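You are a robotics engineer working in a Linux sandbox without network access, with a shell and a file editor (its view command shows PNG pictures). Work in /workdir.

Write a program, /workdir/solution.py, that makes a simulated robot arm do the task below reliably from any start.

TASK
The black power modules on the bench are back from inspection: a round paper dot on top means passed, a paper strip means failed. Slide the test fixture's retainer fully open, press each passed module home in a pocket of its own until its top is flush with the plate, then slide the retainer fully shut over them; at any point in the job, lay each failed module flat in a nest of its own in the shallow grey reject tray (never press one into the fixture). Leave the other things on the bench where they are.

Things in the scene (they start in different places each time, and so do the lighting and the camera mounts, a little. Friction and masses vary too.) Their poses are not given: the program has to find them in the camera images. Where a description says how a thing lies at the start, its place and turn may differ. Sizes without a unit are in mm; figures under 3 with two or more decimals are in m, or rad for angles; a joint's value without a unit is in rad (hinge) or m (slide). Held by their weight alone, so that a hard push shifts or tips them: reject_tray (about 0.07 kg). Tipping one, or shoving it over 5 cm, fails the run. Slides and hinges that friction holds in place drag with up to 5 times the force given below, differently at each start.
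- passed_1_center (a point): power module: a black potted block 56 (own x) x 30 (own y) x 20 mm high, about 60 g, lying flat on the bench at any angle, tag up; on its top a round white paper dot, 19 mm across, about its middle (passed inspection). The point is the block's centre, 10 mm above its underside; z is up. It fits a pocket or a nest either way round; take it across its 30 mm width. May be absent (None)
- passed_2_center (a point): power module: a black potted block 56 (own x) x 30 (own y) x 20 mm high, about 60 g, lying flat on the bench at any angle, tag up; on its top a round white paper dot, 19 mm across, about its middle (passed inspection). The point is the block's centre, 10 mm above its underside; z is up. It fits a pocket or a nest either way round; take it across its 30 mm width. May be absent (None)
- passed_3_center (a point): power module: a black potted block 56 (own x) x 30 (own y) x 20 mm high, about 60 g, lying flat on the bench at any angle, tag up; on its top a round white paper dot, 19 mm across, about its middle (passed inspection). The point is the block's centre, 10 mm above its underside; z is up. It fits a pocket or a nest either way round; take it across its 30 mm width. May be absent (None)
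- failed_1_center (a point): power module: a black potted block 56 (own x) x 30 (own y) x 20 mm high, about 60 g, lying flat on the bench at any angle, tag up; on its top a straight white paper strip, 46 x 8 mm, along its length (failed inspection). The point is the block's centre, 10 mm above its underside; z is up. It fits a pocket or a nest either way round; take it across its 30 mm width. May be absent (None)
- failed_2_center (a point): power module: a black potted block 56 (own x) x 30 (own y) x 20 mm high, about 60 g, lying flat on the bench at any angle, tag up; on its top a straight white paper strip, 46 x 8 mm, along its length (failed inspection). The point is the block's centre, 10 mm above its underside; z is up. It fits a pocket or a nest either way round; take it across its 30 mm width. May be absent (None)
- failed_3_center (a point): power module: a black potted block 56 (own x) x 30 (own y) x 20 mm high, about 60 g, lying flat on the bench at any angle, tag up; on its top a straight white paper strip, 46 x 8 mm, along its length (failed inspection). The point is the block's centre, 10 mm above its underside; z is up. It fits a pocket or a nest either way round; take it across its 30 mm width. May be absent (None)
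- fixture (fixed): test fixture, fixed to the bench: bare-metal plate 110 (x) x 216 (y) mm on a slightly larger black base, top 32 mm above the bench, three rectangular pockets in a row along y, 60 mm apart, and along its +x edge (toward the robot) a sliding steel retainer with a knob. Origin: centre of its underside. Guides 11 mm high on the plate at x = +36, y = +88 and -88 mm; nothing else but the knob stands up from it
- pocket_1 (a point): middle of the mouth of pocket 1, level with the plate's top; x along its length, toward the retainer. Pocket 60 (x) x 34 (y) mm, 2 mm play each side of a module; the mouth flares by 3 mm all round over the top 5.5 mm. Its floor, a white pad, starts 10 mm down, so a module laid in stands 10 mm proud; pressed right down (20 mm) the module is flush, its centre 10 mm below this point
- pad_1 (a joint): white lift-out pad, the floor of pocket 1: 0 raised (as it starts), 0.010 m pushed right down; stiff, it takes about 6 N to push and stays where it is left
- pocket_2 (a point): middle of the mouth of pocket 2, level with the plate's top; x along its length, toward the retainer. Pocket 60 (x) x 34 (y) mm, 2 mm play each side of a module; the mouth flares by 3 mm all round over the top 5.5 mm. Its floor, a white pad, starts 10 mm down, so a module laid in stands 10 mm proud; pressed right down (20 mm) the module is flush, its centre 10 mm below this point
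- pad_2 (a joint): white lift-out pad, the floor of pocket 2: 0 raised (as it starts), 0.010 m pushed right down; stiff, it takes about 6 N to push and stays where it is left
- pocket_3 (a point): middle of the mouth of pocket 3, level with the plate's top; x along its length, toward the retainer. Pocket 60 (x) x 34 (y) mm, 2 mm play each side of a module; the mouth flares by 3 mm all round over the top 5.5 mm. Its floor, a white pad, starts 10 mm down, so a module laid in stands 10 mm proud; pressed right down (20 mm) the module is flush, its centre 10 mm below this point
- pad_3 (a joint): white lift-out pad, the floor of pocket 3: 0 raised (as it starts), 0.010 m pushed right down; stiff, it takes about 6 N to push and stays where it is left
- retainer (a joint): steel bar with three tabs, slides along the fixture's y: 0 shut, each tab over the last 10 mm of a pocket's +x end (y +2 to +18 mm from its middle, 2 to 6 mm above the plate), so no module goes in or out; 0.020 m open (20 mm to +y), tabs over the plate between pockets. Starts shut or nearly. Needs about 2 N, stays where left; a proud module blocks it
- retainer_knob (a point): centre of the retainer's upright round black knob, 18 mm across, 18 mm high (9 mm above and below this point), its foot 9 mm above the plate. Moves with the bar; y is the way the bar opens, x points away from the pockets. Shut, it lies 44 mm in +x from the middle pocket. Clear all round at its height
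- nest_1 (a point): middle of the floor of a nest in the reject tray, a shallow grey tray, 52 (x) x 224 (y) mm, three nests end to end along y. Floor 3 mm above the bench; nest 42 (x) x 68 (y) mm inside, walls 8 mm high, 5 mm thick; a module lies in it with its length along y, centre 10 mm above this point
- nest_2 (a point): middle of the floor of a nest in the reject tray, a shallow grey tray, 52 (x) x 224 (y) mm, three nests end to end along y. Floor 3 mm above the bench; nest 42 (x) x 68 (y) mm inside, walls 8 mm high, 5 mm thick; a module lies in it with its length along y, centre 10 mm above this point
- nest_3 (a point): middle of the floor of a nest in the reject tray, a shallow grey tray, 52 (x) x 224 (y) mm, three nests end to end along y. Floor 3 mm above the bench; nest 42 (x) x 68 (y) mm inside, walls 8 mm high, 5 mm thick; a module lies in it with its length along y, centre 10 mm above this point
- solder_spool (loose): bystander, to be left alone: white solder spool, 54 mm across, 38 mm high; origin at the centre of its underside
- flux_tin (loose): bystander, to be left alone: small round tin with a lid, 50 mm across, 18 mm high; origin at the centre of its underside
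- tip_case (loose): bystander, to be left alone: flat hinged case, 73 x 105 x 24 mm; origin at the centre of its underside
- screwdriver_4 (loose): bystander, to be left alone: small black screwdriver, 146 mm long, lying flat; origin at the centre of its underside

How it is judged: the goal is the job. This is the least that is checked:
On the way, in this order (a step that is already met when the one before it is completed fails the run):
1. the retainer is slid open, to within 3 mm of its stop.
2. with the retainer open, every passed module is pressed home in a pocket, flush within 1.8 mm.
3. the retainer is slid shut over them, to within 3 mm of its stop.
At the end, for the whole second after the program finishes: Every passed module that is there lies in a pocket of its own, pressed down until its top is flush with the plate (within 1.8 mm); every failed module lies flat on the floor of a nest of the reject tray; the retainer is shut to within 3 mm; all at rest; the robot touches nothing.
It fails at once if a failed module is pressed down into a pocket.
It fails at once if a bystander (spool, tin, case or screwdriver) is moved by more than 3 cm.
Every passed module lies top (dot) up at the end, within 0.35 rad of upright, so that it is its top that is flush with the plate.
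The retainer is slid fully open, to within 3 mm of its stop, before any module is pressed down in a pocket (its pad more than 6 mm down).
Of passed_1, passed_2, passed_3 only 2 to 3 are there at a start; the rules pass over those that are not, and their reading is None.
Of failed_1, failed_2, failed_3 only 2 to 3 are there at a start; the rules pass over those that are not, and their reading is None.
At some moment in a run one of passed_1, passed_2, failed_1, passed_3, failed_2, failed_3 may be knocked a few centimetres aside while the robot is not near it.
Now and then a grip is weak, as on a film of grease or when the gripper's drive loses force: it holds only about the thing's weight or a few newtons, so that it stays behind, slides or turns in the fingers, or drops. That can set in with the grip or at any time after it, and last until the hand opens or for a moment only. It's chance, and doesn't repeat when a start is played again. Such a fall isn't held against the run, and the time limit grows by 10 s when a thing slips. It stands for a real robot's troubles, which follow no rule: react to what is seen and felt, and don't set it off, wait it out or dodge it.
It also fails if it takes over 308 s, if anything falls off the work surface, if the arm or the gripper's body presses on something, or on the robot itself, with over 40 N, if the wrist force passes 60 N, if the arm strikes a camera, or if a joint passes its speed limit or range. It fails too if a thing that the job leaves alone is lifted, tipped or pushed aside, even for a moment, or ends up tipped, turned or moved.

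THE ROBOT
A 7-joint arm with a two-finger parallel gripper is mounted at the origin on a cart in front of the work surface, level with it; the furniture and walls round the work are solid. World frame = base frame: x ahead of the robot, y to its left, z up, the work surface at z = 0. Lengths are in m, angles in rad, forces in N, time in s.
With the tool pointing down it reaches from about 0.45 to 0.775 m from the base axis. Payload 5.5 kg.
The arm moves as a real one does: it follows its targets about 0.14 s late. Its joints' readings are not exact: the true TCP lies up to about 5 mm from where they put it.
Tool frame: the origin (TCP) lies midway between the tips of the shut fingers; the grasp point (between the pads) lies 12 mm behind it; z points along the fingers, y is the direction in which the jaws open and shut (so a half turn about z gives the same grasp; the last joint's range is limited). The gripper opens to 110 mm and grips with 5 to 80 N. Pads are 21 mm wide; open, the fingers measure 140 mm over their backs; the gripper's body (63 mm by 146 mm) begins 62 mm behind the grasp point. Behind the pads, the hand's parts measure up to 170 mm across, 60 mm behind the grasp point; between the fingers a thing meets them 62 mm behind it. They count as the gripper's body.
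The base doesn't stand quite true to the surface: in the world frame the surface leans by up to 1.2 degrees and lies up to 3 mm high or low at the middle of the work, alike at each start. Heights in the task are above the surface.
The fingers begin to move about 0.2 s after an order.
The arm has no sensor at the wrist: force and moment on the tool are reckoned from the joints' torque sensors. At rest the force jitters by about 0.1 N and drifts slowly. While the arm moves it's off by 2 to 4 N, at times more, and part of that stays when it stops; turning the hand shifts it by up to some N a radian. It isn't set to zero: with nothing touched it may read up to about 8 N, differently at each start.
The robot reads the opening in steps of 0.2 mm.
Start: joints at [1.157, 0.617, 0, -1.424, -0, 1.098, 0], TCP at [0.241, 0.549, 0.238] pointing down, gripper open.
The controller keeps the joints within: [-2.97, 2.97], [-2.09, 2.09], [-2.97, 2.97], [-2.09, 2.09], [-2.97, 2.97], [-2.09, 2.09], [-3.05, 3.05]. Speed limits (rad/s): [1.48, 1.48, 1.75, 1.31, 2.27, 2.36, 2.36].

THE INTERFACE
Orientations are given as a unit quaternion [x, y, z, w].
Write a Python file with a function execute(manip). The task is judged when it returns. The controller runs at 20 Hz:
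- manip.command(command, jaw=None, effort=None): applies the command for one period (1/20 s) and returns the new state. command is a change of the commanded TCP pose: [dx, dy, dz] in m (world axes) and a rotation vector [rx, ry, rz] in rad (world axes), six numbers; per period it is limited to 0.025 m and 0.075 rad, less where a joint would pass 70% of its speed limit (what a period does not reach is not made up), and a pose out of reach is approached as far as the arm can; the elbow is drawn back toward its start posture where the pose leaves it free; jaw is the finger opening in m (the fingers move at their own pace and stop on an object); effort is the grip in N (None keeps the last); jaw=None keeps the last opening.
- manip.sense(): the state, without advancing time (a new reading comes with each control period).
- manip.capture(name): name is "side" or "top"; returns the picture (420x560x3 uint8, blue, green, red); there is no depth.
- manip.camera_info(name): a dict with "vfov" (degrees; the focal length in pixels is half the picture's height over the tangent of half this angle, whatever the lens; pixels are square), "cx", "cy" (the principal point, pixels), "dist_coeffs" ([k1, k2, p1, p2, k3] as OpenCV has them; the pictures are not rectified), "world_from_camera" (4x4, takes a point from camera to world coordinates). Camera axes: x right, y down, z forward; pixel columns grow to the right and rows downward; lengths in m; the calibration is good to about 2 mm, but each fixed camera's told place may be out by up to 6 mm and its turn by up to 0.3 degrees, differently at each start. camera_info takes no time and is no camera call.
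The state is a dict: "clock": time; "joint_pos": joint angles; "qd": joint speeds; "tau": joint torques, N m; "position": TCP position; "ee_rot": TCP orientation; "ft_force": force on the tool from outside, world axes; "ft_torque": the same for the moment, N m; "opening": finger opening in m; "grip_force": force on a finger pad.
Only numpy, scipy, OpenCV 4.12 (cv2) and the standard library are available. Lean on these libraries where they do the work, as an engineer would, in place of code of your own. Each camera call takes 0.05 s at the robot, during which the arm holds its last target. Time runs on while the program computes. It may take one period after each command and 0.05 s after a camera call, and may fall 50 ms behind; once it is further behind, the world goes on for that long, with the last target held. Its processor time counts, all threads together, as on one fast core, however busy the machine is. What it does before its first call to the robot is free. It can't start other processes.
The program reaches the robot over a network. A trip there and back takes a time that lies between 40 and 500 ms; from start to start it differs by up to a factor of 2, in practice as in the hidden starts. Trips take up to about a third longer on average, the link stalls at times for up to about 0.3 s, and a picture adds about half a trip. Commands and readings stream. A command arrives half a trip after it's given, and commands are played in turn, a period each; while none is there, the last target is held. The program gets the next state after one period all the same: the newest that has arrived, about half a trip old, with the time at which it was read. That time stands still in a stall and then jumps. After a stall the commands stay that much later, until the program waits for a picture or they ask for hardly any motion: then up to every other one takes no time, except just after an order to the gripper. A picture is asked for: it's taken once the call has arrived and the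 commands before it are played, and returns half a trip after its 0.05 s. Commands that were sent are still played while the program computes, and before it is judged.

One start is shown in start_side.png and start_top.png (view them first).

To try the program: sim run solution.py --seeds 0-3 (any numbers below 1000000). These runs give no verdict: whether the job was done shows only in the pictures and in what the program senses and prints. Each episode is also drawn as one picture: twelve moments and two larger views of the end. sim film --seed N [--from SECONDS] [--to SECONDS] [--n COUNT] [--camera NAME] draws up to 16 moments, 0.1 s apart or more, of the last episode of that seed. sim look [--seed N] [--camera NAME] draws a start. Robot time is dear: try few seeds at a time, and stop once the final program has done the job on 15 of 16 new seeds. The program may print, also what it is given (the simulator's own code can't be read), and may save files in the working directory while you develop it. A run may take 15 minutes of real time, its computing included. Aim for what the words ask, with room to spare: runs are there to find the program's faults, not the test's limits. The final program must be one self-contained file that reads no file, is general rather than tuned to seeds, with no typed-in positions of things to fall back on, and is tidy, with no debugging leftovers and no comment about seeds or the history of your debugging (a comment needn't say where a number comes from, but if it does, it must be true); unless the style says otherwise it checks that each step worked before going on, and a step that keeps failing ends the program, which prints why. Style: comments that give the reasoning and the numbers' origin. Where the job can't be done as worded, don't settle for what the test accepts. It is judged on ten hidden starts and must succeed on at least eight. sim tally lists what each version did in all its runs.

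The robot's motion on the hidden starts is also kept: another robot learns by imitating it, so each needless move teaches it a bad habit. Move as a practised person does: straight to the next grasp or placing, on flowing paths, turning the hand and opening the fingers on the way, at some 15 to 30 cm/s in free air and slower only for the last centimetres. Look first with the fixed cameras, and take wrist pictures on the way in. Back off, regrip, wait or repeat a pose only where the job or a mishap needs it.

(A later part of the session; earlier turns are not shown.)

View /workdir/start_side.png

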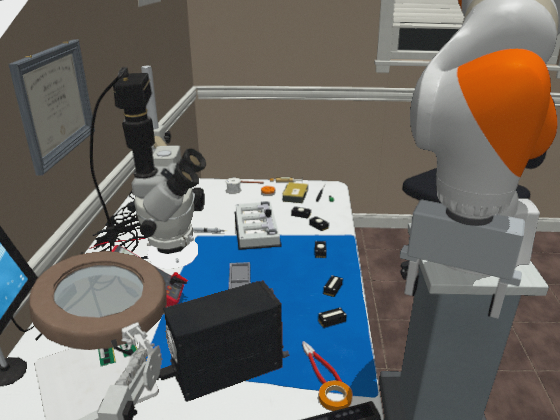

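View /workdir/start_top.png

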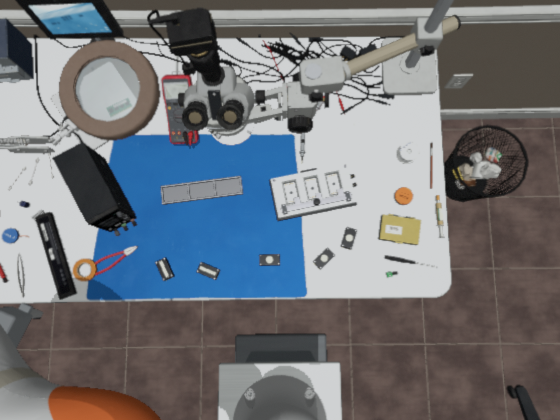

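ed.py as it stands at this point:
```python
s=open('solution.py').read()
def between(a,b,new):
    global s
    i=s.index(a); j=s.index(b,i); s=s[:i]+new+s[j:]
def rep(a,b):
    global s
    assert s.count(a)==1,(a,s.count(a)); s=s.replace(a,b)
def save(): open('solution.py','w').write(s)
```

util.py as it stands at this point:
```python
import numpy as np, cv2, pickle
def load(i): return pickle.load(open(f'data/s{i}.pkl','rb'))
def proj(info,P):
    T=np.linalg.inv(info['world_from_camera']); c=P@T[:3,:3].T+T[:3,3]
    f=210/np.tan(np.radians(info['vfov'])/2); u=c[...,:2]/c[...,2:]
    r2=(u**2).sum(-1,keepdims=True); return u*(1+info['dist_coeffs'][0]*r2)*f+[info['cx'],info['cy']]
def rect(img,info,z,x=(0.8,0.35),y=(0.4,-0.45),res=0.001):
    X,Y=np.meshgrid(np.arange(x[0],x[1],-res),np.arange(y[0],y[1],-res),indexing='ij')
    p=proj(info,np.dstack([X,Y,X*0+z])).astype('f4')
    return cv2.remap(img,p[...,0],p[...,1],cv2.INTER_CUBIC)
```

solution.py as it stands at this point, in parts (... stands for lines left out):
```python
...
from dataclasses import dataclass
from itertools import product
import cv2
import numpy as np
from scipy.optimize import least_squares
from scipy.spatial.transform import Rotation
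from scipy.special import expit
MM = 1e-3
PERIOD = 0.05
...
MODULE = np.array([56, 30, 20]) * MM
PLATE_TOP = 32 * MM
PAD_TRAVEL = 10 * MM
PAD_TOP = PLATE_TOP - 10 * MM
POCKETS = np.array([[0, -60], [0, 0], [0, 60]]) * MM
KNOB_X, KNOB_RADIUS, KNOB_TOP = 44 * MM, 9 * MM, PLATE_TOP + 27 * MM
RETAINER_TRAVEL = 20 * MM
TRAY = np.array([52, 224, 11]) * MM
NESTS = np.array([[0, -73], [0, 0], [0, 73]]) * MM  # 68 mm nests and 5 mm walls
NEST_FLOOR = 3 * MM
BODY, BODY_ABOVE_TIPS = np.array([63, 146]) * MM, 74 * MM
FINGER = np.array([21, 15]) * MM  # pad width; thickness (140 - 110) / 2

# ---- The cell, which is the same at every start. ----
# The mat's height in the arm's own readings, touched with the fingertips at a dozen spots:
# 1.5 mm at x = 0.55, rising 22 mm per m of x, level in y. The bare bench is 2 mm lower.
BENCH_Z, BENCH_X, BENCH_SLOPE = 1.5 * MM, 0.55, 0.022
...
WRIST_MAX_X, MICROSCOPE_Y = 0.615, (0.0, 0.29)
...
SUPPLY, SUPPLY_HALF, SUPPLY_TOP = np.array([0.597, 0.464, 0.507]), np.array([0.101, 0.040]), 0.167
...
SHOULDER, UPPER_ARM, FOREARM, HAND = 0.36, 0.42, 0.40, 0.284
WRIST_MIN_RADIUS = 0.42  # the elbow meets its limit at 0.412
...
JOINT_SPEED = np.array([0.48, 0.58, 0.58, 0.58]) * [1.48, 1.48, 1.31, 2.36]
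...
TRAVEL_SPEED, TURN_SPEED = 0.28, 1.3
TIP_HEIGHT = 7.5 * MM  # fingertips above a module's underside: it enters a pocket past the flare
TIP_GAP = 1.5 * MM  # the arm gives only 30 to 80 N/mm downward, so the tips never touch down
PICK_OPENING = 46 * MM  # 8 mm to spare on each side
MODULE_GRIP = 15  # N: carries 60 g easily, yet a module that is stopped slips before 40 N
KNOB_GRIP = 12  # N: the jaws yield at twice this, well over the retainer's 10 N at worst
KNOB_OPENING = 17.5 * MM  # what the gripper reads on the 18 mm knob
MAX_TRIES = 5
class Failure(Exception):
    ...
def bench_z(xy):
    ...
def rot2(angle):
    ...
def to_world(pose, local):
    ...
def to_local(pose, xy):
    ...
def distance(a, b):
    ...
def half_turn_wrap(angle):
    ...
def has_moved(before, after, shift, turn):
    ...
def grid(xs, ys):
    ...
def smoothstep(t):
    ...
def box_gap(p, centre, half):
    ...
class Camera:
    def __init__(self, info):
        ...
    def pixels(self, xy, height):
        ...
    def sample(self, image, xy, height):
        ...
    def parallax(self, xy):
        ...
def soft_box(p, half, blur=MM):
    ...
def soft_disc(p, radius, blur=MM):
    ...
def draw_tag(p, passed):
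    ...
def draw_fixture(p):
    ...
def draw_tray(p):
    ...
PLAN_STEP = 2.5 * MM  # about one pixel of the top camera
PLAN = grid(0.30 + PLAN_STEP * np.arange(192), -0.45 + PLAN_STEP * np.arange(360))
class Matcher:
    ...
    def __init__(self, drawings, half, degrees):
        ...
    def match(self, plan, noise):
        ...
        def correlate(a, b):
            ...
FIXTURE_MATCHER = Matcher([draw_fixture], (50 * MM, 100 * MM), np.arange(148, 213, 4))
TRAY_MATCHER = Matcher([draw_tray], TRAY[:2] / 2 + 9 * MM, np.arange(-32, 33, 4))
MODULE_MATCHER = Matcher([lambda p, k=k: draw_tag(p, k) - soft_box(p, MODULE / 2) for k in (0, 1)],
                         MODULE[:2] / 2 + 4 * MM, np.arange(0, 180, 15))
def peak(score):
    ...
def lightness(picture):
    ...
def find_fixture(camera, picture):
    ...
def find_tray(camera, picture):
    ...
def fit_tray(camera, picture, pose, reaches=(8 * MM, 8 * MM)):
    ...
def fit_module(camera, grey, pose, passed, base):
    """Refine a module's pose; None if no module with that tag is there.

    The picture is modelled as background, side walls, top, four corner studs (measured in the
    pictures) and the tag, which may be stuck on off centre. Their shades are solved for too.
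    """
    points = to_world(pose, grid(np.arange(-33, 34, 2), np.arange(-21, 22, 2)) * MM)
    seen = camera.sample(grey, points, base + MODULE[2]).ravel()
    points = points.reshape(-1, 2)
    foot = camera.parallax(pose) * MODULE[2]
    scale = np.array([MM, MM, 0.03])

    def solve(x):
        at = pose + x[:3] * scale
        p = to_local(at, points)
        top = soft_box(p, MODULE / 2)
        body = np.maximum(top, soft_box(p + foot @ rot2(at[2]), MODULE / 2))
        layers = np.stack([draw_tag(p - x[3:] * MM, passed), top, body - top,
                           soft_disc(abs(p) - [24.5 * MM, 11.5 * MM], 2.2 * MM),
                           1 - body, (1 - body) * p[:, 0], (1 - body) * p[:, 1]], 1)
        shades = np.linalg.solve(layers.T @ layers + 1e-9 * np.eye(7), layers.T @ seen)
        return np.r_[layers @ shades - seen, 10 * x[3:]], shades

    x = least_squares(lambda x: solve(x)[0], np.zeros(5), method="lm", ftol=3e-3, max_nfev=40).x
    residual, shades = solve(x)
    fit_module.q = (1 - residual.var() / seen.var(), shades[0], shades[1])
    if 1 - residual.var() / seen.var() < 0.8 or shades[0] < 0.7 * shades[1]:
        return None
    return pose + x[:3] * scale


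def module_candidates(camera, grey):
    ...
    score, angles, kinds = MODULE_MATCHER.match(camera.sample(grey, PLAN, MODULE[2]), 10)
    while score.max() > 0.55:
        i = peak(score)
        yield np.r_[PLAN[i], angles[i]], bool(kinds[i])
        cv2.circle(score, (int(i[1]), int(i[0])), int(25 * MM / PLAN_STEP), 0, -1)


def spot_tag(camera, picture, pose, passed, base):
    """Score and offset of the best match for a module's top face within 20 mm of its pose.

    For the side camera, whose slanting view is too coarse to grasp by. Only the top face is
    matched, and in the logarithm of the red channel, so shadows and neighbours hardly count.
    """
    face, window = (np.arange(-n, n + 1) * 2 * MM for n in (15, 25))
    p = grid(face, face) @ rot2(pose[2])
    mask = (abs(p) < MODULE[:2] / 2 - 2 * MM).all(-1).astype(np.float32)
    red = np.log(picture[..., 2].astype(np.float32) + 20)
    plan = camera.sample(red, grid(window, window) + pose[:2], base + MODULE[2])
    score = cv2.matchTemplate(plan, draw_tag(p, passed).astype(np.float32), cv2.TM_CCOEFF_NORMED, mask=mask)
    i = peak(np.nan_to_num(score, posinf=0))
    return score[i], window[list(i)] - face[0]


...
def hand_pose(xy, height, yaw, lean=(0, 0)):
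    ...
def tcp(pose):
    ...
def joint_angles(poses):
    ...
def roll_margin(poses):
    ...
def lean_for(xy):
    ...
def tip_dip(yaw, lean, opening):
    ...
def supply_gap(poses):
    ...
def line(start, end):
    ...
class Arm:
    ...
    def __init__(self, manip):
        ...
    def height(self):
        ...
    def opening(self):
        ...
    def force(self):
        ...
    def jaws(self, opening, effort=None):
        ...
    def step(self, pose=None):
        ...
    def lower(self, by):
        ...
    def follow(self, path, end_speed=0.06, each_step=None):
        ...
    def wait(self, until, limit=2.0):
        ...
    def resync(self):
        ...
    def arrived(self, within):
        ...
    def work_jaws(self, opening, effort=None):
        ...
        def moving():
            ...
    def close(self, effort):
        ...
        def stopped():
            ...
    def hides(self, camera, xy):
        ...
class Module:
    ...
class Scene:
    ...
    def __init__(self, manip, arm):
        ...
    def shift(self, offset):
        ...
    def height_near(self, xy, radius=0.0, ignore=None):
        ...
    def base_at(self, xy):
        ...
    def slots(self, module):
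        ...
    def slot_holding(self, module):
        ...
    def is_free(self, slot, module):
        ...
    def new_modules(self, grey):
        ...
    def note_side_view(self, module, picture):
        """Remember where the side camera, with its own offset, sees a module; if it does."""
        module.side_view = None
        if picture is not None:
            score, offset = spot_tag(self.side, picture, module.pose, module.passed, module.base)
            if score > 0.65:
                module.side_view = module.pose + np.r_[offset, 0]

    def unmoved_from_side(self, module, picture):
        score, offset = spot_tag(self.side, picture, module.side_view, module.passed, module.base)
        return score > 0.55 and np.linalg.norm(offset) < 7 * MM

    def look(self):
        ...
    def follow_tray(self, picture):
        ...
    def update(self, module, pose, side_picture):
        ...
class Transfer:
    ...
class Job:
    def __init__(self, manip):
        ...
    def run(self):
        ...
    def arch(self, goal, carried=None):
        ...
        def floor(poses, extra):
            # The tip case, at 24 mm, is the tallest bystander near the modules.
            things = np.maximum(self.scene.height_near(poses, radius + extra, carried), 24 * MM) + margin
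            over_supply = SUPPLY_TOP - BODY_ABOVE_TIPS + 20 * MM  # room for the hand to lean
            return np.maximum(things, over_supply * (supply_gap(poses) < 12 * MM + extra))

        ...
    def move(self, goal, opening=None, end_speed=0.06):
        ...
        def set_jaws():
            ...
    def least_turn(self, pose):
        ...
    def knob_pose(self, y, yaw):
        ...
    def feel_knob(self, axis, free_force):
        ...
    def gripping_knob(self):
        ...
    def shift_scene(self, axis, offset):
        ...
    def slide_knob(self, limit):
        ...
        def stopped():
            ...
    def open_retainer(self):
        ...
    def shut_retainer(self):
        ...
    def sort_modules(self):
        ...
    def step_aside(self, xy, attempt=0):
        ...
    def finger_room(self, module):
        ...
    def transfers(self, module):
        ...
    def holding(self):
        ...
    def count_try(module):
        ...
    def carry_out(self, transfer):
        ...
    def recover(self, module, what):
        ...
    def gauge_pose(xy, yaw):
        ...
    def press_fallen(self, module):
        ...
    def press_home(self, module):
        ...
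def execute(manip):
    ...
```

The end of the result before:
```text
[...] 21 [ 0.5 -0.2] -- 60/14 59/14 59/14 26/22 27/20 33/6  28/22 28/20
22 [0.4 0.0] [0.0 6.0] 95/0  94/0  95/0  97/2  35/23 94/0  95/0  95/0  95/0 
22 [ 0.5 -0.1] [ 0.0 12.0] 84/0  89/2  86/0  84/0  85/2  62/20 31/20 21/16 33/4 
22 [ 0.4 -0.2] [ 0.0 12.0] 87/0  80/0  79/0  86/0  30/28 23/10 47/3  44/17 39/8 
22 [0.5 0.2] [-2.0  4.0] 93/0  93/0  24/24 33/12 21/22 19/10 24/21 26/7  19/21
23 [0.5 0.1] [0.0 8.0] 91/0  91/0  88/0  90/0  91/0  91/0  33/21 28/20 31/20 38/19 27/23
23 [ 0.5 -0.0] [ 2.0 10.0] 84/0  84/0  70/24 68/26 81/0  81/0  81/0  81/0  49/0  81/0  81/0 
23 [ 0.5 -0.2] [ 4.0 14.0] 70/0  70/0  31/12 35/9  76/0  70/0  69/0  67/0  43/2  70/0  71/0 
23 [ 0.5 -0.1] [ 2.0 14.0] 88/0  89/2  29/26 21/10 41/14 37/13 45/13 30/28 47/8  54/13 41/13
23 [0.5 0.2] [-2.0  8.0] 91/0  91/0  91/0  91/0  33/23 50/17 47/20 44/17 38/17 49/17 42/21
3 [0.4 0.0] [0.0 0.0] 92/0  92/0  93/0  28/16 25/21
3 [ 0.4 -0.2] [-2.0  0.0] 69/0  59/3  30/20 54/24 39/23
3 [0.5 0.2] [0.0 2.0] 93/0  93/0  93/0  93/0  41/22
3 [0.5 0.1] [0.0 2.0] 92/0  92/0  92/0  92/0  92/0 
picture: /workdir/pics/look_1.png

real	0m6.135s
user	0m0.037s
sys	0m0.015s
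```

```bash
cd /workdir; python3 - <<'E'
from ed import *
rep("def spot_tag(camera, picture, pose, passed, base):","def spot_tag(camera, picture, pose, passed, base, reach):")
rep("within 20 mm of its pose.","within reach of its pose.")
rep("for n in (15, 25))","for n in (15, 15 + round(reach / (2 * MM))))")
rep("module.pose, module.passed, module.base)\n            if score > 0.65:","module.pose, module.passed, module.base, 32 * MM)\n            if score > 0.65:  # a module in view scores 0.7 to 0.95, an empty spot under 0.55")
rep('''module.side_view, module.passed, module.base)
        return score > 0.55 and np.linalg.norm(offset) < 7 * MM''','''module.side_view, module.passed, module.base, 10 * MM)
        return score > 0.57 and np.linalg.norm(offset) < 5 * MM''')
save()
E
mkdir -p looks; for i in $(seq 100 147); do f=$(sim look --seed $i --camera top | awk '{print $2}'); cp $f looks/$i.png; done
cat > tl.py <<'E'
from util import *; import solution as S,glob
np.set_printoptions(precision=3,suppress=True)
d=load(8); ref=d['top'][0]; cam=S.Camera(d['top_i']); orb=cv2.SIFT_create(); k0,d0=orb.detectAndCompute(ref,None)
ims=[]
for f in sorted(glob.glob('looks/*.png')):
    im=cv2.imread(f); k,dd=orb.detectAndCompute(im,None); ms=[a for a,b in cv2.BFMatcher().knnMatch(dd,d0,2) if a.distance<.7*b.distance]
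    H,_=cv2.estimateAffine2D(np.float32([k[m.queryIdx].pt for m in ms]),np.float32([k0[m.trainIdx].pt for m in ms]),ransacReprojThreshold=2)
    im=cv2.warpAffine(im,H,(560,420),flags=cv2.INTER_LANCZOS4); g=S.lightness(im)
    try: fx=S.find_fixture(cam,im); tr=S.find_tray(cam,im)
    except S.Failure as e: print(f,e); continue
    sc,an,_=S.MODULE_MATCHER.match(cam.sample(g,S.PLAN,.02),10); good=[];bad=[]; v=rect(im,d['top_i'],.02,(.75,.33),(.42,-.35),.002)[:210,:385].copy()
    px=lambda P:np.int32(np.stack([(.42-P[...,1])/.002,(.75-P[...,0])/.002],-1).round())
    box=lambda p,h,c:cv2.polylines(v,[px(S.to_world(p,np.array([[1,1],[1,-1],[-1,-1],[-1,1]])*h))],True,c,1)
    for p,kd in S.module_candidates(cam,g):
        r=S.fit_module(cam,g,p,kd,0); s=sc[S.peak(-S.distance(S.PLAN,p))]; (bad if r is None else good).append((s,*S.fit_module.q,kd))
        if r is not None: box(r,[.034,.021],(0,255,0) if kd else (0,0,255))
    box(tr,[.031,.117],(0,255,255)); box(fx,[.03,.077],(255,0,255)); cv2.putText(v,f[6:9],(2,14),0,.5,(0,0,255),1); ims.append(v)
    G=np.array(good); print(f[6:9],fx,tr,'n',int(G[:,4].sum()),int((1-G[:,4]).sum()),'min s %.2f q %.2f ratio %.1f'%(G[:,0].min(),G[:,1].min(),(G[:,2]/G[:,3]).min()),'| bad',*['%.2f/%.2f/%.1f'%(b[0],b[1],b[2]/b[3]) for b in bad if b[1]>.65])
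while len(ims)%5: ims.append(ims[0]*0)
cv2.imwrite('z.png',np.vstack([np.hstack(ims[i:i+5]) for i in range(0,len(ims),5)]))
E
python3 tl.py
```

View /workdir/z.png

```text
100 [0.602 0.216 2.958] [ 0.605 -0.162  0.244] n 2 3 min s 0.76 q 0.94 ratio 1.0 | bad 0.57/0.72/0.1 0.57/0.71/0.9 0.56/0.78/0.1
101 [ 0.618 -0.15   3.178] [ 0.616  0.196 -0.086] n 3 3 min s 0.78 q 0.94 ratio 2.3 | bad 0.57/0.72/0.9
102 [0.598 0.135 3.048] [ 0.635 -0.135  0.022] n 2 2 min s 0.73 q 0.95 ratio 1.3 | bad
103 [ 0.626 -0.163  3.279] [0.652 0.207 0.092] n 2 3 min s 0.82 q 0.94 ratio 1.9 | bad 0.61/0.73/1.9
104 [0.635 0.199 2.979] [ 0.629 -0.077 -0.074] n 3 3 min s 0.84 q 0.96 ratio 1.9 | bad 0.56/0.73/0.1 0.56/0.88/0.0
105 [0.576 0.207 3.139] [ 0.624 -0.137  0.008] n 2 3 min s 0.80 q 0.95 ratio 1.7 | bad 0.55/0.71/1.0 0.55/0.69/1.8
106 [ 0.622 -0.091  3.131] [ 0.628  0.218 -0.185] n 3 3 min s 0.81 q 0.95 ratio 3.5 | bad 0.57/0.77/0.2
107 [0.639 0.148 3.222] [ 0.643 -0.125  0.271] n 3 2 min s 0.79 q 0.96 ratio 2.4 | bad 0.57/0.88/0.0 0.56/0.78/0.1 0.55/0.73/1.7
108 [0.632 0.158 3.071] [ 0.577 -0.172  0.226] n 3 2 min s 0.80 q 0.94 ratio 2.5 | bad 0.56/0.79/0.1 0.56/0.72/1.9 0.56/0.75/0.1
109 [ 0.576 -0.087  3.068] [ 0.544  0.204 -0.003] n 2 3 min s 0.81 q 0.96 ratio 1.5 | bad
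110 [ 0.611 -0.159  3.137] [0.583 0.205 0.117] n 2 3 min s 0.77 q 0.94 ratio 3.3 | bad
111 [0.619 0.127 3.196] [ 0.568 -0.132  0.275] n 2 3 min s 0.83 q 0.95 ratio 3.2 | bad 0.55/0.79/0.1
112 [0.585 0.223 2.936] [ 0.577 -0.182 -0.152] n 2 3 min s 0.73 q 0.95 ratio 3.1 | bad
113 [0.564 0.186 3.173] [ 0.535 -0.082 -0.224] n 3 2 min s 0.81 q 0.97 ratio 1.2 | bad
114 [ 0.619 -0.163  3.213] [0.663 0.128 0.001] n 3 2 min s 0.79 q 0.95 ratio 1.8 | bad 0.56/0.66/1.8
115 [ 0.62  -0.144  3.262] [ 0.605  0.145 -0.063] n 3 2 min s 0.80 q 0.94 ratio 1.2 | bad 0.57/0.68/1.8 0.55/0.87/0.0
116 [0.608 0.236 3.316] [ 0.605 -0.067  0.004] n 3 2 min s 0.80 q 0.97 ratio 1.2 | bad 0.55/0.76/0.7
117 [0.576 0.166 3.073] [ 0.601 -0.094 -0.077] n 2 2 min s 0.80 q 0.95 ratio 2.9 | bad
118 [ 0.607 -0.142  3.023] [0.6   0.165 0.251] n 3 2 min s 0.84 q 0.96 ratio 2.6 | bad 0.56/0.68/0.1 0.55/0.80/0.1
119 [0.638 0.177 2.995] [ 0.584 -0.095 -0.304] n 3 3 min s 0.79 q 0.96 ratio 1.2 | bad 0.57/0.71/1.0 0.56/0.71/0.1 0.56/0.73/1.0 0.55/0.71/0.1
120 [0.615 0.103 3.199] [ 0.579 -0.159 -0.079] n 2 2 min s 0.84 q 0.92 ratio 1.3 | bad 0.60/0.82/0.1
121 [0.59  0.228 3.174] [ 0.568 -0.065 -0.075] n 3 2 min s 0.80 q 0.93 ratio 1.4 | bad
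122 [0.631 0.16  3.024] [ 0.614 -0.132 -0.262] n 2 2 min s 0.79 q 0.98 ratio 1.2 | bad 0.58/0.82/0.1 0.56/0.71/1.1
123 [ 0.608 -0.066  3.012] [ 0.619  0.189 -0.138] n 2 3 min s 0.79 q 0.93 ratio 3.6 | bad 0.59/0.88/0.1 0.55/0.69/0.3
124 [ 0.607 -0.075  3.229] [0.555 0.189 0.041] n 2 2 min s 0.81 q 0.95 ratio 1.8 | bad 0.56/0.75/0.0 0.56/0.72/1.8
125 [0.645 0.211 3.005] [ 0.638 -0.169  0.208] n 2 3 min s 0.83 q 0.97 ratio 1.1 | bad
126 [0.599 0.175 3.328] [ 0.606 -0.178  0.263] n 3 3 min s 0.82 q 0.94 ratio 2.4 | bad 0.56/0.70/0.1 0.55/0.69/1.9
127 [0.616 0.22  3.294] [ 0.577 -0.162  0.17 ] n 3 3 min s 0.78 q 0.97 ratio 1.5 | bad
128 [ 0.601 -0.16   3.096] [0.583 0.128 0.201] n 2 3 min s 0.66 q 0.89 ratio 3.0 | bad
129 [ 0.608 -0.119  3.292] [ 0.585  0.182 -0.088] n 2 3 min s 0.82 q 0.94 ratio 2.5 | bad 0.55/0.72/1.0
130 [ 0.612 -0.081  3.103] [0.585 0.219 0.001] n 3 2 min s 0.83 q 0.94 ratio 1.8 | bad 0.57/0.71/0.9
131 [0.649 0.169 2.997] [ 0.618 -0.089  0.022] n 3 2 min s 0.75 q 0.94 ratio 2.6 | bad 0.55/0.75/0.2
132 [ 0.611 -0.121  3.29 ] [0.614 0.241 0.259] n 2 3 min s 0.78 q 0.93 ratio 3.1 | bad 0.59/0.81/0.1 0.59/0.86/0.0
133 [0.64  0.194 3.171] [ 0.612 -0.107  0.211] n 2 3 min s 0.85 q 0.97 ratio 1.7 | bad
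134 [ 0.615 -0.165  3.237] [0.576 0.223 0.079] n 2 3 min s 0.77 q 0.95 ratio 1.3 | bad
135 [0.573 0.196 3.327] [ 0.574 -0.152 -0.006] n 2 3 min s 0.73 q 0.90 ratio 2.2 | bad
136 [0.628 0.212 3.082] [ 0.58  -0.125 -0.19 ] n 2 2 min s 0.81 q 0.94 ratio 0.8 | bad
137 [0.652 0.182 3.191] [ 0.594 -0.117 -0.105] n 3 2 min s 0.85 q 0.96 ratio 1.4 | bad 0.60/0.75/2.0
138 [0.561 0.229 3.312] [ 0.578 -0.111 -0.21 ] n 2 3 min s 0.81 q 0.96 ratio 1.2 | bad
139 [0.635 0.181 2.964] [ 0.596 -0.158 -0.177] n 3 2 min s 0.82 q 0.92 ratio 1.7 | bad
140 [0.648 0.186 3.024] [ 0.62  -0.117 -0.185] n 3 3 min s 0.82 q 0.95 ratio 3.4 | bad 0.60/0.84/0.0 0.56/0.77/0.2
141 [ 0.58  -0.112  3.012] [ 0.576  0.206 -0.126] n 3 2 min s 0.77 q 0.91 ratio 3.0 | bad
142 [ 0.597 -0.162  3.324] [ 0.593  0.121 -0.152] n 3 3 min s 0.84 q 0.96 ratio 1.6 | bad 0.58/0.75/1.6 0.56/0.73/0.9
143 [0.633 0.243 3.193] [ 0.57  -0.125 -0.239] n 3 2 min s 0.87 q 0.97 ratio 1.6 | bad 0.58/0.82/0.0
144 [ 0.6   -0.094  2.976] [0.577 0.186 0.191] n 2 2 min s 0.83 q 0.96 ratio 1.1 | bad
145 [0.647 0.142 3.029] [ 0.632 -0.16   0.157] n 2 2 min s 0.83 q 0.96 ratio 2.4 | bad 0.56/0.74/0.9
146 [0.621 0.203 3.069] [ 0.588 -0.141  0.123] n 2 2 min s 0.76 q 0.88 ratio 1.5 | bad 0.55/0.89/0.0
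147 [ 0.611 -0.159  3.156] [0.555 0.166 0.113] n 2 3 min s 0.79 q 0.97 ratio 2.2 | bad
```

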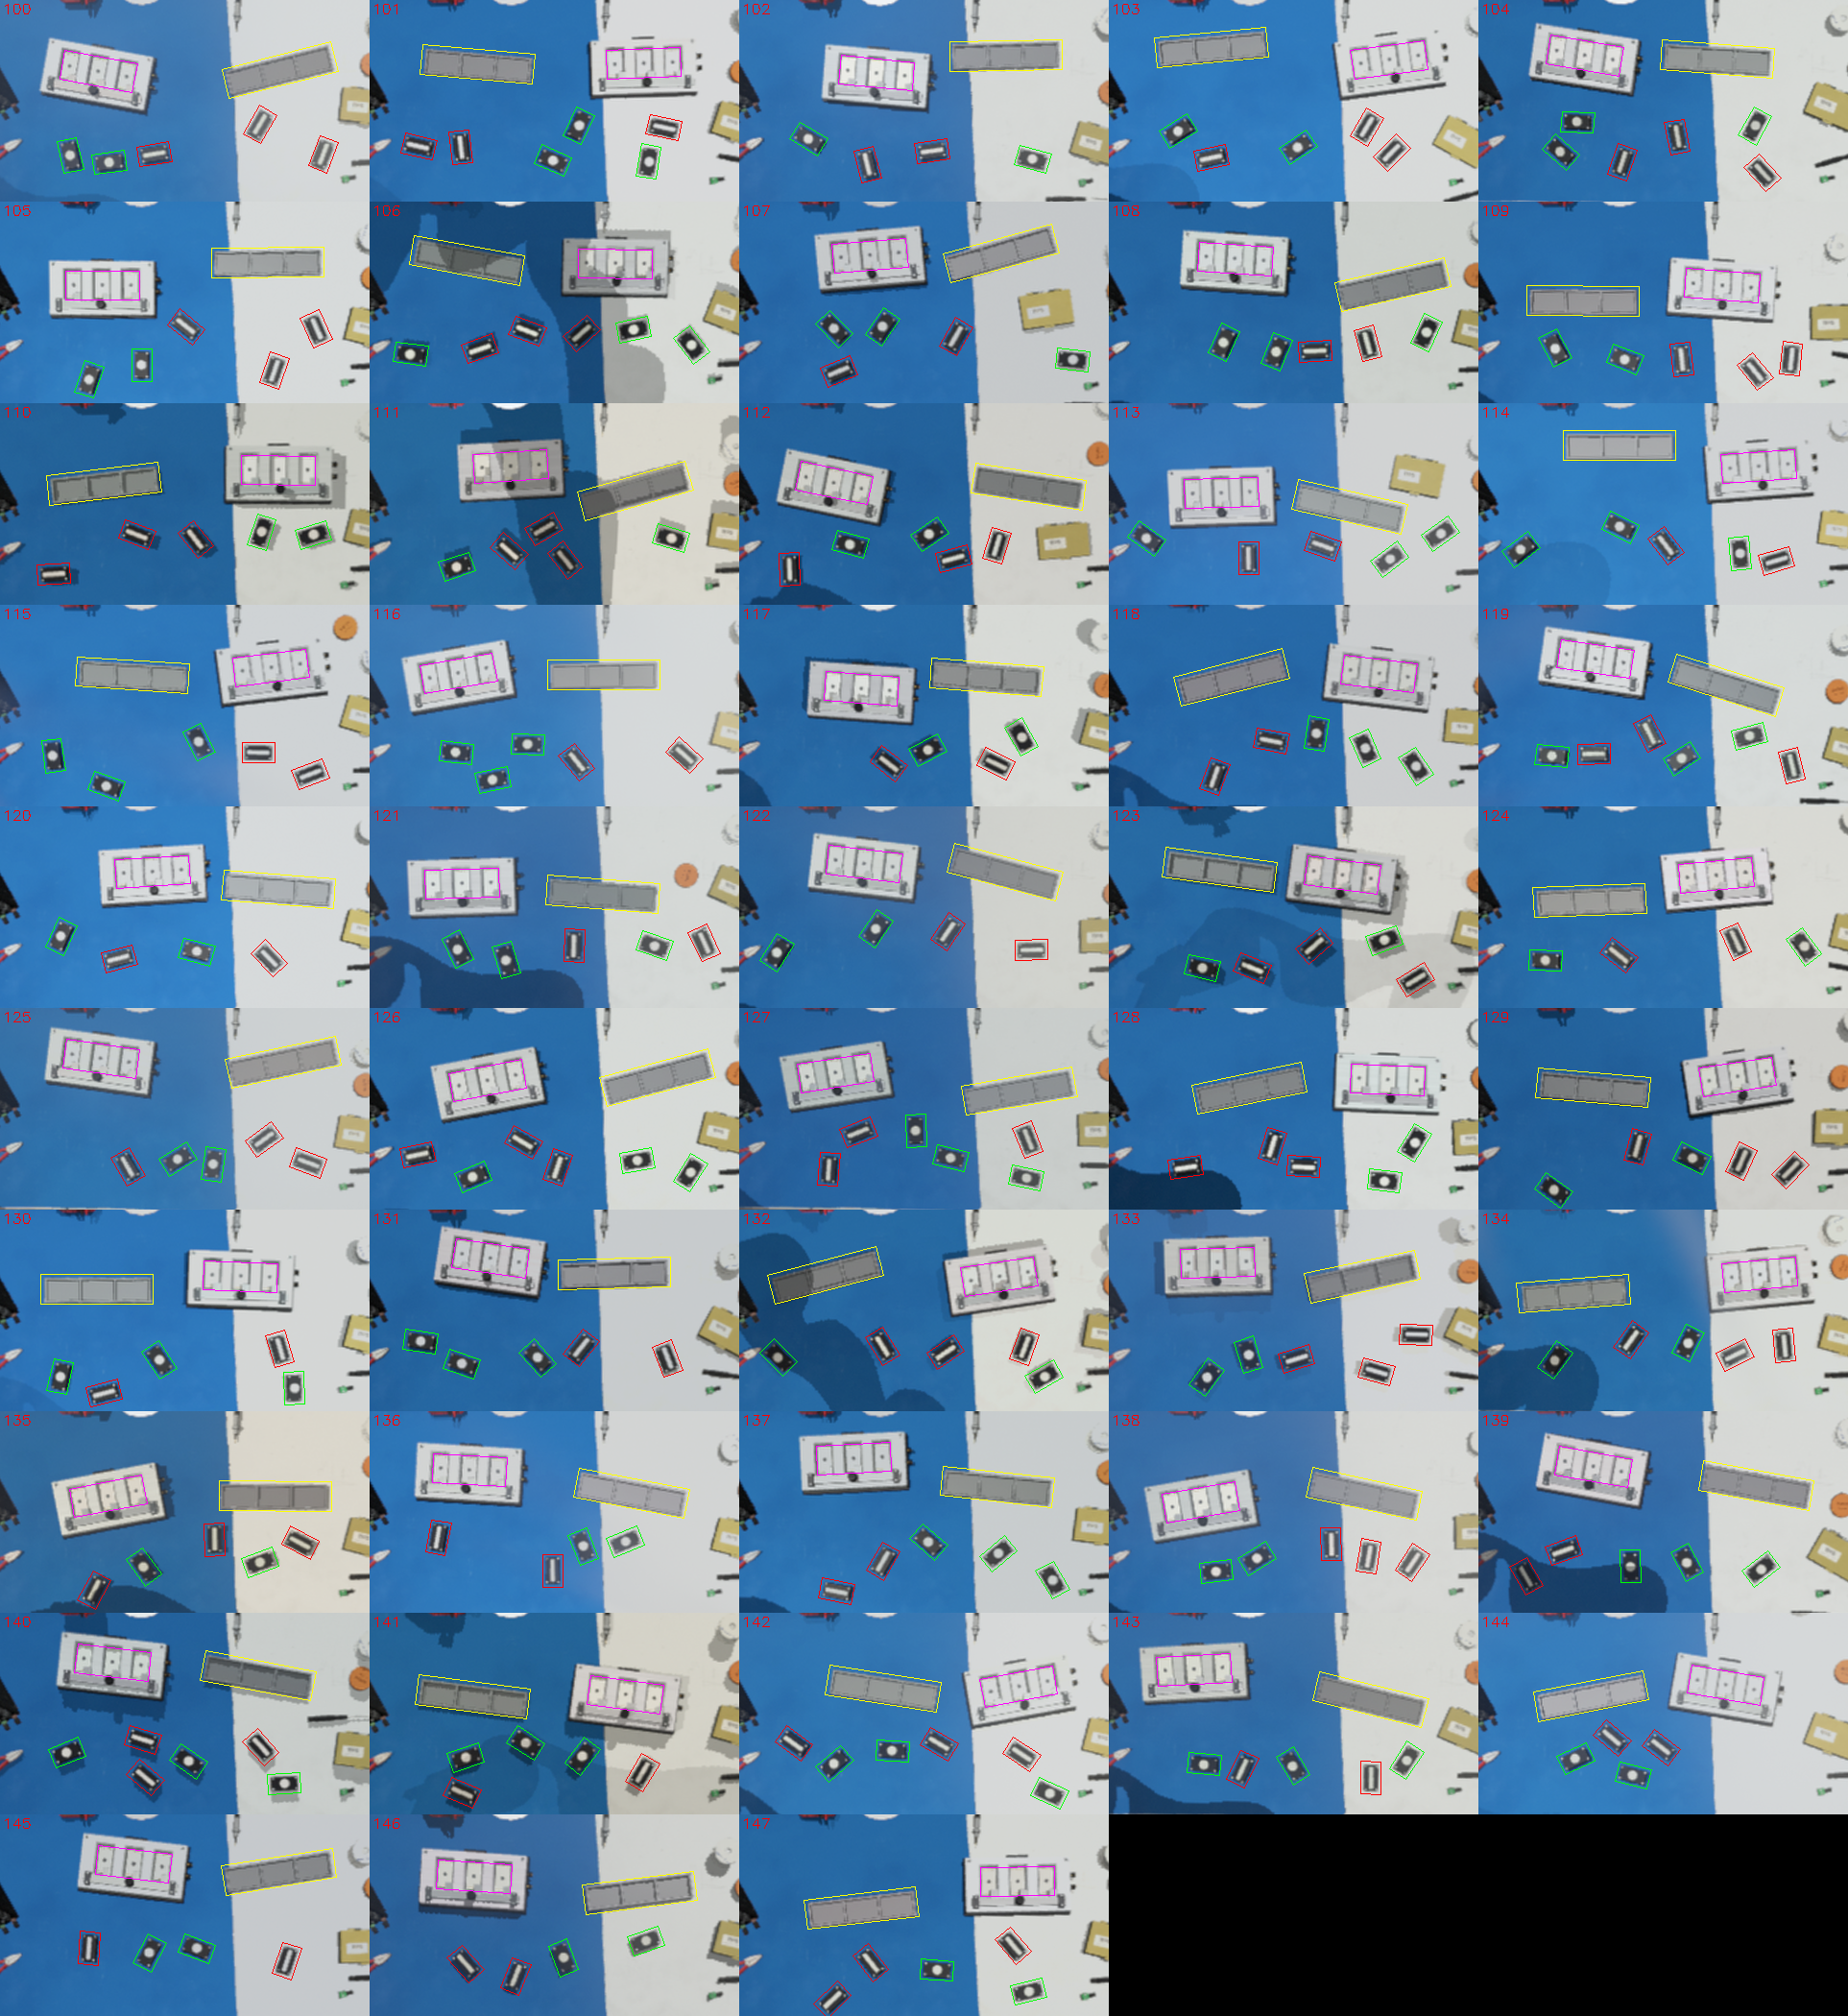

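```bash
cd /workdir; python3 - <<'E'
from ed import *
rep('''    fit_module.q = (1 - residual.var() / seen.var(), shades[0], shades[1])
    if 1 - residual.var() / seen.var() < 0.8 or shades[0] < 0.7 * shades[1]:''','''    # In sixty start pictures, modules explained at least 0.88 of the variance and their tags were
    # at least 0.8 times lighter than the top; no look-alike had both 0.8 and 0.4.
    if 1 - residual.var() / seen.var() < 0.8 or shades[0] < 0.4 * shades[1]:''')
rep('''            # The tip case, at 24 mm, is the tallest bystander near the modules.
            things = np.maximum(self.scene.height_near(poses, radius + extra, carried), 24 * MM) + margin''','''            things = np.maximum(self.scene.height_near(poses, radius + extra, carried), BYSTANDER_TOP) + margin''')
rep("BODY, BODY_ABOVE","BYSTANDER_TOP = 38 * MM  # the spool, the tallest of them; every path clears it\nBODY, BODY_ABOVE")
save()
E
cat > dry.py <<'E'
from util import *; import solution as S,glob,io,contextlib,time
np.set_printoptions(precision=3,suppress=True)
d=load(8); ref=d['top'][0]; orb=cv2.SIFT_create(); k0,d0=orb.detectAndCompute(ref,None)
class M:
    def __init__(s,im): s.im=im
    def camera_info(s,n): return d[n+'_i']
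    def capture(s,n): return s.im if n=='top' else d['side'][0]
    def sense(s): return d['s']
for f in sorted(glob.glob('looks/*.png')):
    im=cv2.imread(f); k,dd=orb.detectAndCompute(im,None); ms=[a for a,b in cv2.BFMatcher().knnMatch(dd,d0,2) if a.distance<.7*b.distance]
    H,_=cv2.estimateAffine2D(np.float32([k[m.queryIdx].pt for m in ms]),np.float32([k0[m.trainIdx].pt for m in ms]),ransacReprojThreshold=2)
    im=cv2.warpAffine(im,H,(560,420),flags=cv2.INTER_LANCZOS4)
    with contextlib.redirect_stdout(io.StringIO()): j=S.Job(M(im))
    sc=j.scene; P=sc.top.sample(im,S.PLAN,.02).astype(int); cl=((P[...,2]-P[...,0]>45)|((P.max(2)<90)&(P[...,0]-P[...,2]<15)))&(sc.height_near(S.PLAN,.009)==0)
    cl=cv2.morphologyEx(cl.astype('u1'),cv2.MORPH_OPEN,np.ones((2,2)))>0; C=S.PLAN[cl]
    gap=min(min(S.box_gap(S.to_local(m.pose,C),0,[.0105,.038]).min() for m in sc.modules),1)
    o=[]; hs=[]; gs=[]
    def go(goal,c=None):
        p=j.arch(goal,c); hs.append(p[:,2].max()); low=p[p[:,2]<.1]; gs.append(S.supply_gap(low).min()); j.arm.pose=goal
    go(j.least_turn(j.knob_pose(0,sc.fixture[2]+np.pi/2))); hs.pop(); j.arm.pose=j.knob_pose(.025,sc.fixture[2]); sc.knob_y=.02; tm=0
    while (pend:=[m for m in sc.modules if not m.placed]):
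        t0=time.process_time(); T=[t for m in pend for t in j.transfers(m)]; tm=max(tm,time.process_time()-t0)
        if not T: o.append('STUCK'); break
        t=min(T,key=lambda t:t.cost); go(t.pick); go(t.place,t.module); m=t.module
        if t.opening<.04 or S.distance(t.pick,m.pose)>.001 or t.pick[2]>.0101: o.append('tight(%.0f,%.0f,%.0f)'%(t.opening*1e3,S.distance(t.pick,m.pose)*1e3,t.pick[2]*1e3))
        if np.linalg.norm(t.place[4:])>.1: o.append('%s lean %.2f/%.2f'%('FP'[m.passed],np.linalg.norm(t.pick[4:]),np.linalg.norm(t.place[4:])))
        m.pose=t.slot; m.placed=True; m.base=.012 if m.passed else .003
        if m.passed: j.arm.pose=j.gauge_pose(t.slot,t.place[3])
    print(f[6:9],'clutter gap %.0f  top %.0f psu %.0f cpu %.2f'%(gap*1e3,max(hs)*1e3,min(min(gs),.999)*1e3,tm),*o)
E
python3 dry.py
```

```text
100 clutter gap 61  top 90 psu 53 cpu 0.13
101 clutter gap 65  top 181 psu 47 cpu 0.14
102 clutter gap 51  top 93 psu 87 cpu 0.18
103 clutter gap 66  top 110 psu 39 cpu 0.14 F lean 0.00/0.13 F lean 0.00/0.15
104 clutter gap 76  top 181 psu 79 cpu 0.24 P lean 0.16/0.16
105 clutter gap 24  top 90 psu 999 cpu 0.14
106 clutter gap 22  top 181 psu 26 cpu 0.24
107 clutter gap 35  top 181 psu 999 cpu 0.15 P lean 0.08/0.10
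108 clutter gap 18  top 181 psu 999 cpu 0.13
109 clutter gap 40  top 181 psu 72 cpu 0.14
110 clutter gap 41  top 181 psu 44 cpu 0.12
111 clutter gap 61  top 181 psu 999 cpu 0.16
112 clutter gap 47  top 114 psu 78 cpu 0.14
113 clutter gap 44  top 114 psu 34 cpu 0.15
114 clutter gap 50  top 181 psu 21 cpu 0.15 F lean 0.00/0.17 F lean 0.00/0.17
115 clutter gap 19  top 119 psu 58 cpu 0.16
116 clutter gap 26  top 84 psu 25 cpu 0.15
117 clutter gap 84  top 90 psu 999 cpu 0.10
118 clutter gap 43  top 87 psu 999 cpu 0.10
119 clutter gap 33  top 96 psu 64 cpu 0.21 P lean 0.16/0.16
120 clutter gap 68  top 189 psu 27 cpu 0.08
121 clutter gap 58  top 109 psu 31 cpu 0.12
122 clutter gap 36  top 189 psu 13 cpu 0.10
123 clutter gap 37  top 181 psu 80 cpu 0.13
124 clutter gap 17  top 94 psu 75 cpu 0.11
125 clutter gap 35  top 106 psu 999 cpu 0.18 P lean 0.00/0.11
126 clutter gap 24  top 181 psu 23 cpu 0.12
127 clutter gap 68  top 103 psu 47 cpu 0.18
128 clutter gap 42  top 86 psu 87 cpu 0.14
129 clutter gap 20  top 181 psu 88 cpu 0.17
130 clutter gap 15  top 181 psu 78 cpu 0.14
131 clutter gap 40  top 181 psu 29 cpu 0.15 P lean 0.16/0.16 P lean 0.16/0.16
132 clutter gap 40  top 113 psu 52 cpu 0.12
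133 clutter gap 50  top 181 psu 80 cpu 0.14
134 clutter gap 36  top 109 psu 56 cpu 0.11
135 clutter gap 69  top 95 psu 999 cpu 0.14
136 clutter gap 79  top 98 psu 35 cpu 0.12
137 clutter gap 22  top 181 psu 95 cpu 0.14 P lean 0.16/0.16 P lean 0.16/0.16 P lean 0.16/0.16
138 clutter gap 71  top 81 psu 999 cpu 0.12
139 clutter gap 65  top 181 psu 83 cpu 0.15 P lean 0.06/0.11
140 clutter gap 40  top 181 psu 35 cpu 0.19 P lean 0.16/0.16 P lean 0.16/0.16
141 clutter gap 35  top 181 psu 999 cpu 0.13
142 clutter gap 30  top 181 psu 57 cpu 0.17
143 clutter gap 72  top 181 psu 37 cpu 0.15
144 clutter gap 57  top 89 psu 95 cpu 0.14
145 clutter gap 69  top 94 psu 999 cpu 0.11 P lean 0.16/0.16
146 clutter gap 72  top 101 psu 999 cpu 0.08
147 clutter gap 24  top 84 psu 999 cpu 0.14
```

```bash
cd /workdir; sed 's/j.arm.pose=goal$/j.arm.pose=goal; (p[:,2].max()>.115) and len(gs)>1 and print("   ",c is not None,p[0],p[39,2].round(3),p[-40,2].round(3),goal)/' dry.py > dry2.py; python3 dry2.py | head -30
```

```text
100 clutter gap 61  top 90 psu 53 cpu 0.08
    True [ 0.489 -0.015  0.007  2.699  0.     0.   ] 0.054 0.054 [ 0.616 -0.09   0.034  3.178  0.     0.   ]
    False [ 0.616 -0.09   0.044  3.178  0.     0.   ] 0.045 0.045 [ 0.414 -0.161  0.007  2.989  0.     0.   ]
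101 clutter gap 65  top 181 psu 47 cpu 0.12
102 clutter gap 51  top 93 psu 87 cpu 0.07
103 clutter gap 66  top 110 psu 39 cpu 0.07 F lean 0.00/0.13 F lean 0.00/0.15
    True [ 0.489 -0.156  0.007  2.643 -0.141  0.076] 0.054 0.054 [ 0.645  0.258  0.035  2.979 -0.158  0.026]
104 clutter gap 76  top 181 psu 79 cpu 0.13 P lean 0.16/0.16
105 clutter gap 24  top 90 psu 999 cpu 0.07
    True [0.433 0.335 0.007 4.577 0.    0.   ] 0.054 0.054 [ 0.622 -0.031  0.034  3.131  0.     0.   ]
    False [ 0.622 -0.031  0.044  3.131  0.     0.   ] 0.045 0.045 [ 0.453 -0.25   0.007  3.798  0.     0.   ]
106 clutter gap 22  top 181 psu 26 cpu 0.13
    True [ 0.486  0.223  0.007  3.914 -0.057 -0.056] 0.054 0.054 [ 0.634  0.208  0.034  3.222 -0.08  -0.006]
    False [ 0.634  0.208  0.045  3.222 -0.066  0.   ] 0.045 0.045 [ 0.421 -0.274  0.008  4.612 -0.008 -0.08 ]
107 clutter gap 35  top 181 psu 999 cpu 0.11 P lean 0.08/0.10
    True [ 0.478 -0.241  0.007  2.696 -0.072  0.034] 0.054 0.054 [ 0.636  0.218  0.034  3.071 -0.08   0.006]
108 clutter gap 18  top 181 psu 999 cpu 0.22
    True [0.422 0.115 0.007 4.336 0.    0.   ] 0.054 0.054 [ 0.58  -0.027  0.034  3.068  0.     0.   ]
    False [ 0.58  -0.027  0.044  3.068  0.     0.   ] 0.045 0.045 [0.445 0.261 0.007 3.628 0.    0.   ]
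109 clutter gap 40  top 181 psu 72 cpu 0.13
    True [ 0.482 -0.124  0.007  2.817  0.     0.   ] 0.054 0.054 [ 0.611 -0.099  0.034  3.137  0.     0.   ]
    False [ 0.611 -0.099  0.044  3.137  0.     0.   ] 0.045 0.045 [ 0.476 -0.232  0.007  1.871  0.     0.   ]
110 clutter gap 41  top 181 psu 44 cpu 0.14
    True [ 0.47  -0.207  0.008  1.273  0.     0.   ] 0.054 0.054 [ 0.616  0.187  0.034  3.196 -0.003  0.   ]
    False [ 0.616  0.187  0.045  3.196 -0.003  0.   ] 0.045 0.045 [0.41  0.239 0.008 1.896 0.    0.   ]
111 clutter gap 61  top 181 psu 999 cpu 0.17
112 clutter gap 47  top 114 psu 78 cpu 0.14
113 clutter gap 44  top 114 psu 34 cpu 0.15
    True [0.493 0.125 0.007 4.255 0.    0.   ] 0.054 0.054 [ 0.615 -0.103  0.034  3.213  0.     0.   ]
    False [ 0.615 -0.103  0.044  3.213  0.     0.   ] 0.045 0.045 [ 0.437 -0.124  0.007  3.239  0.     0.   ]
```

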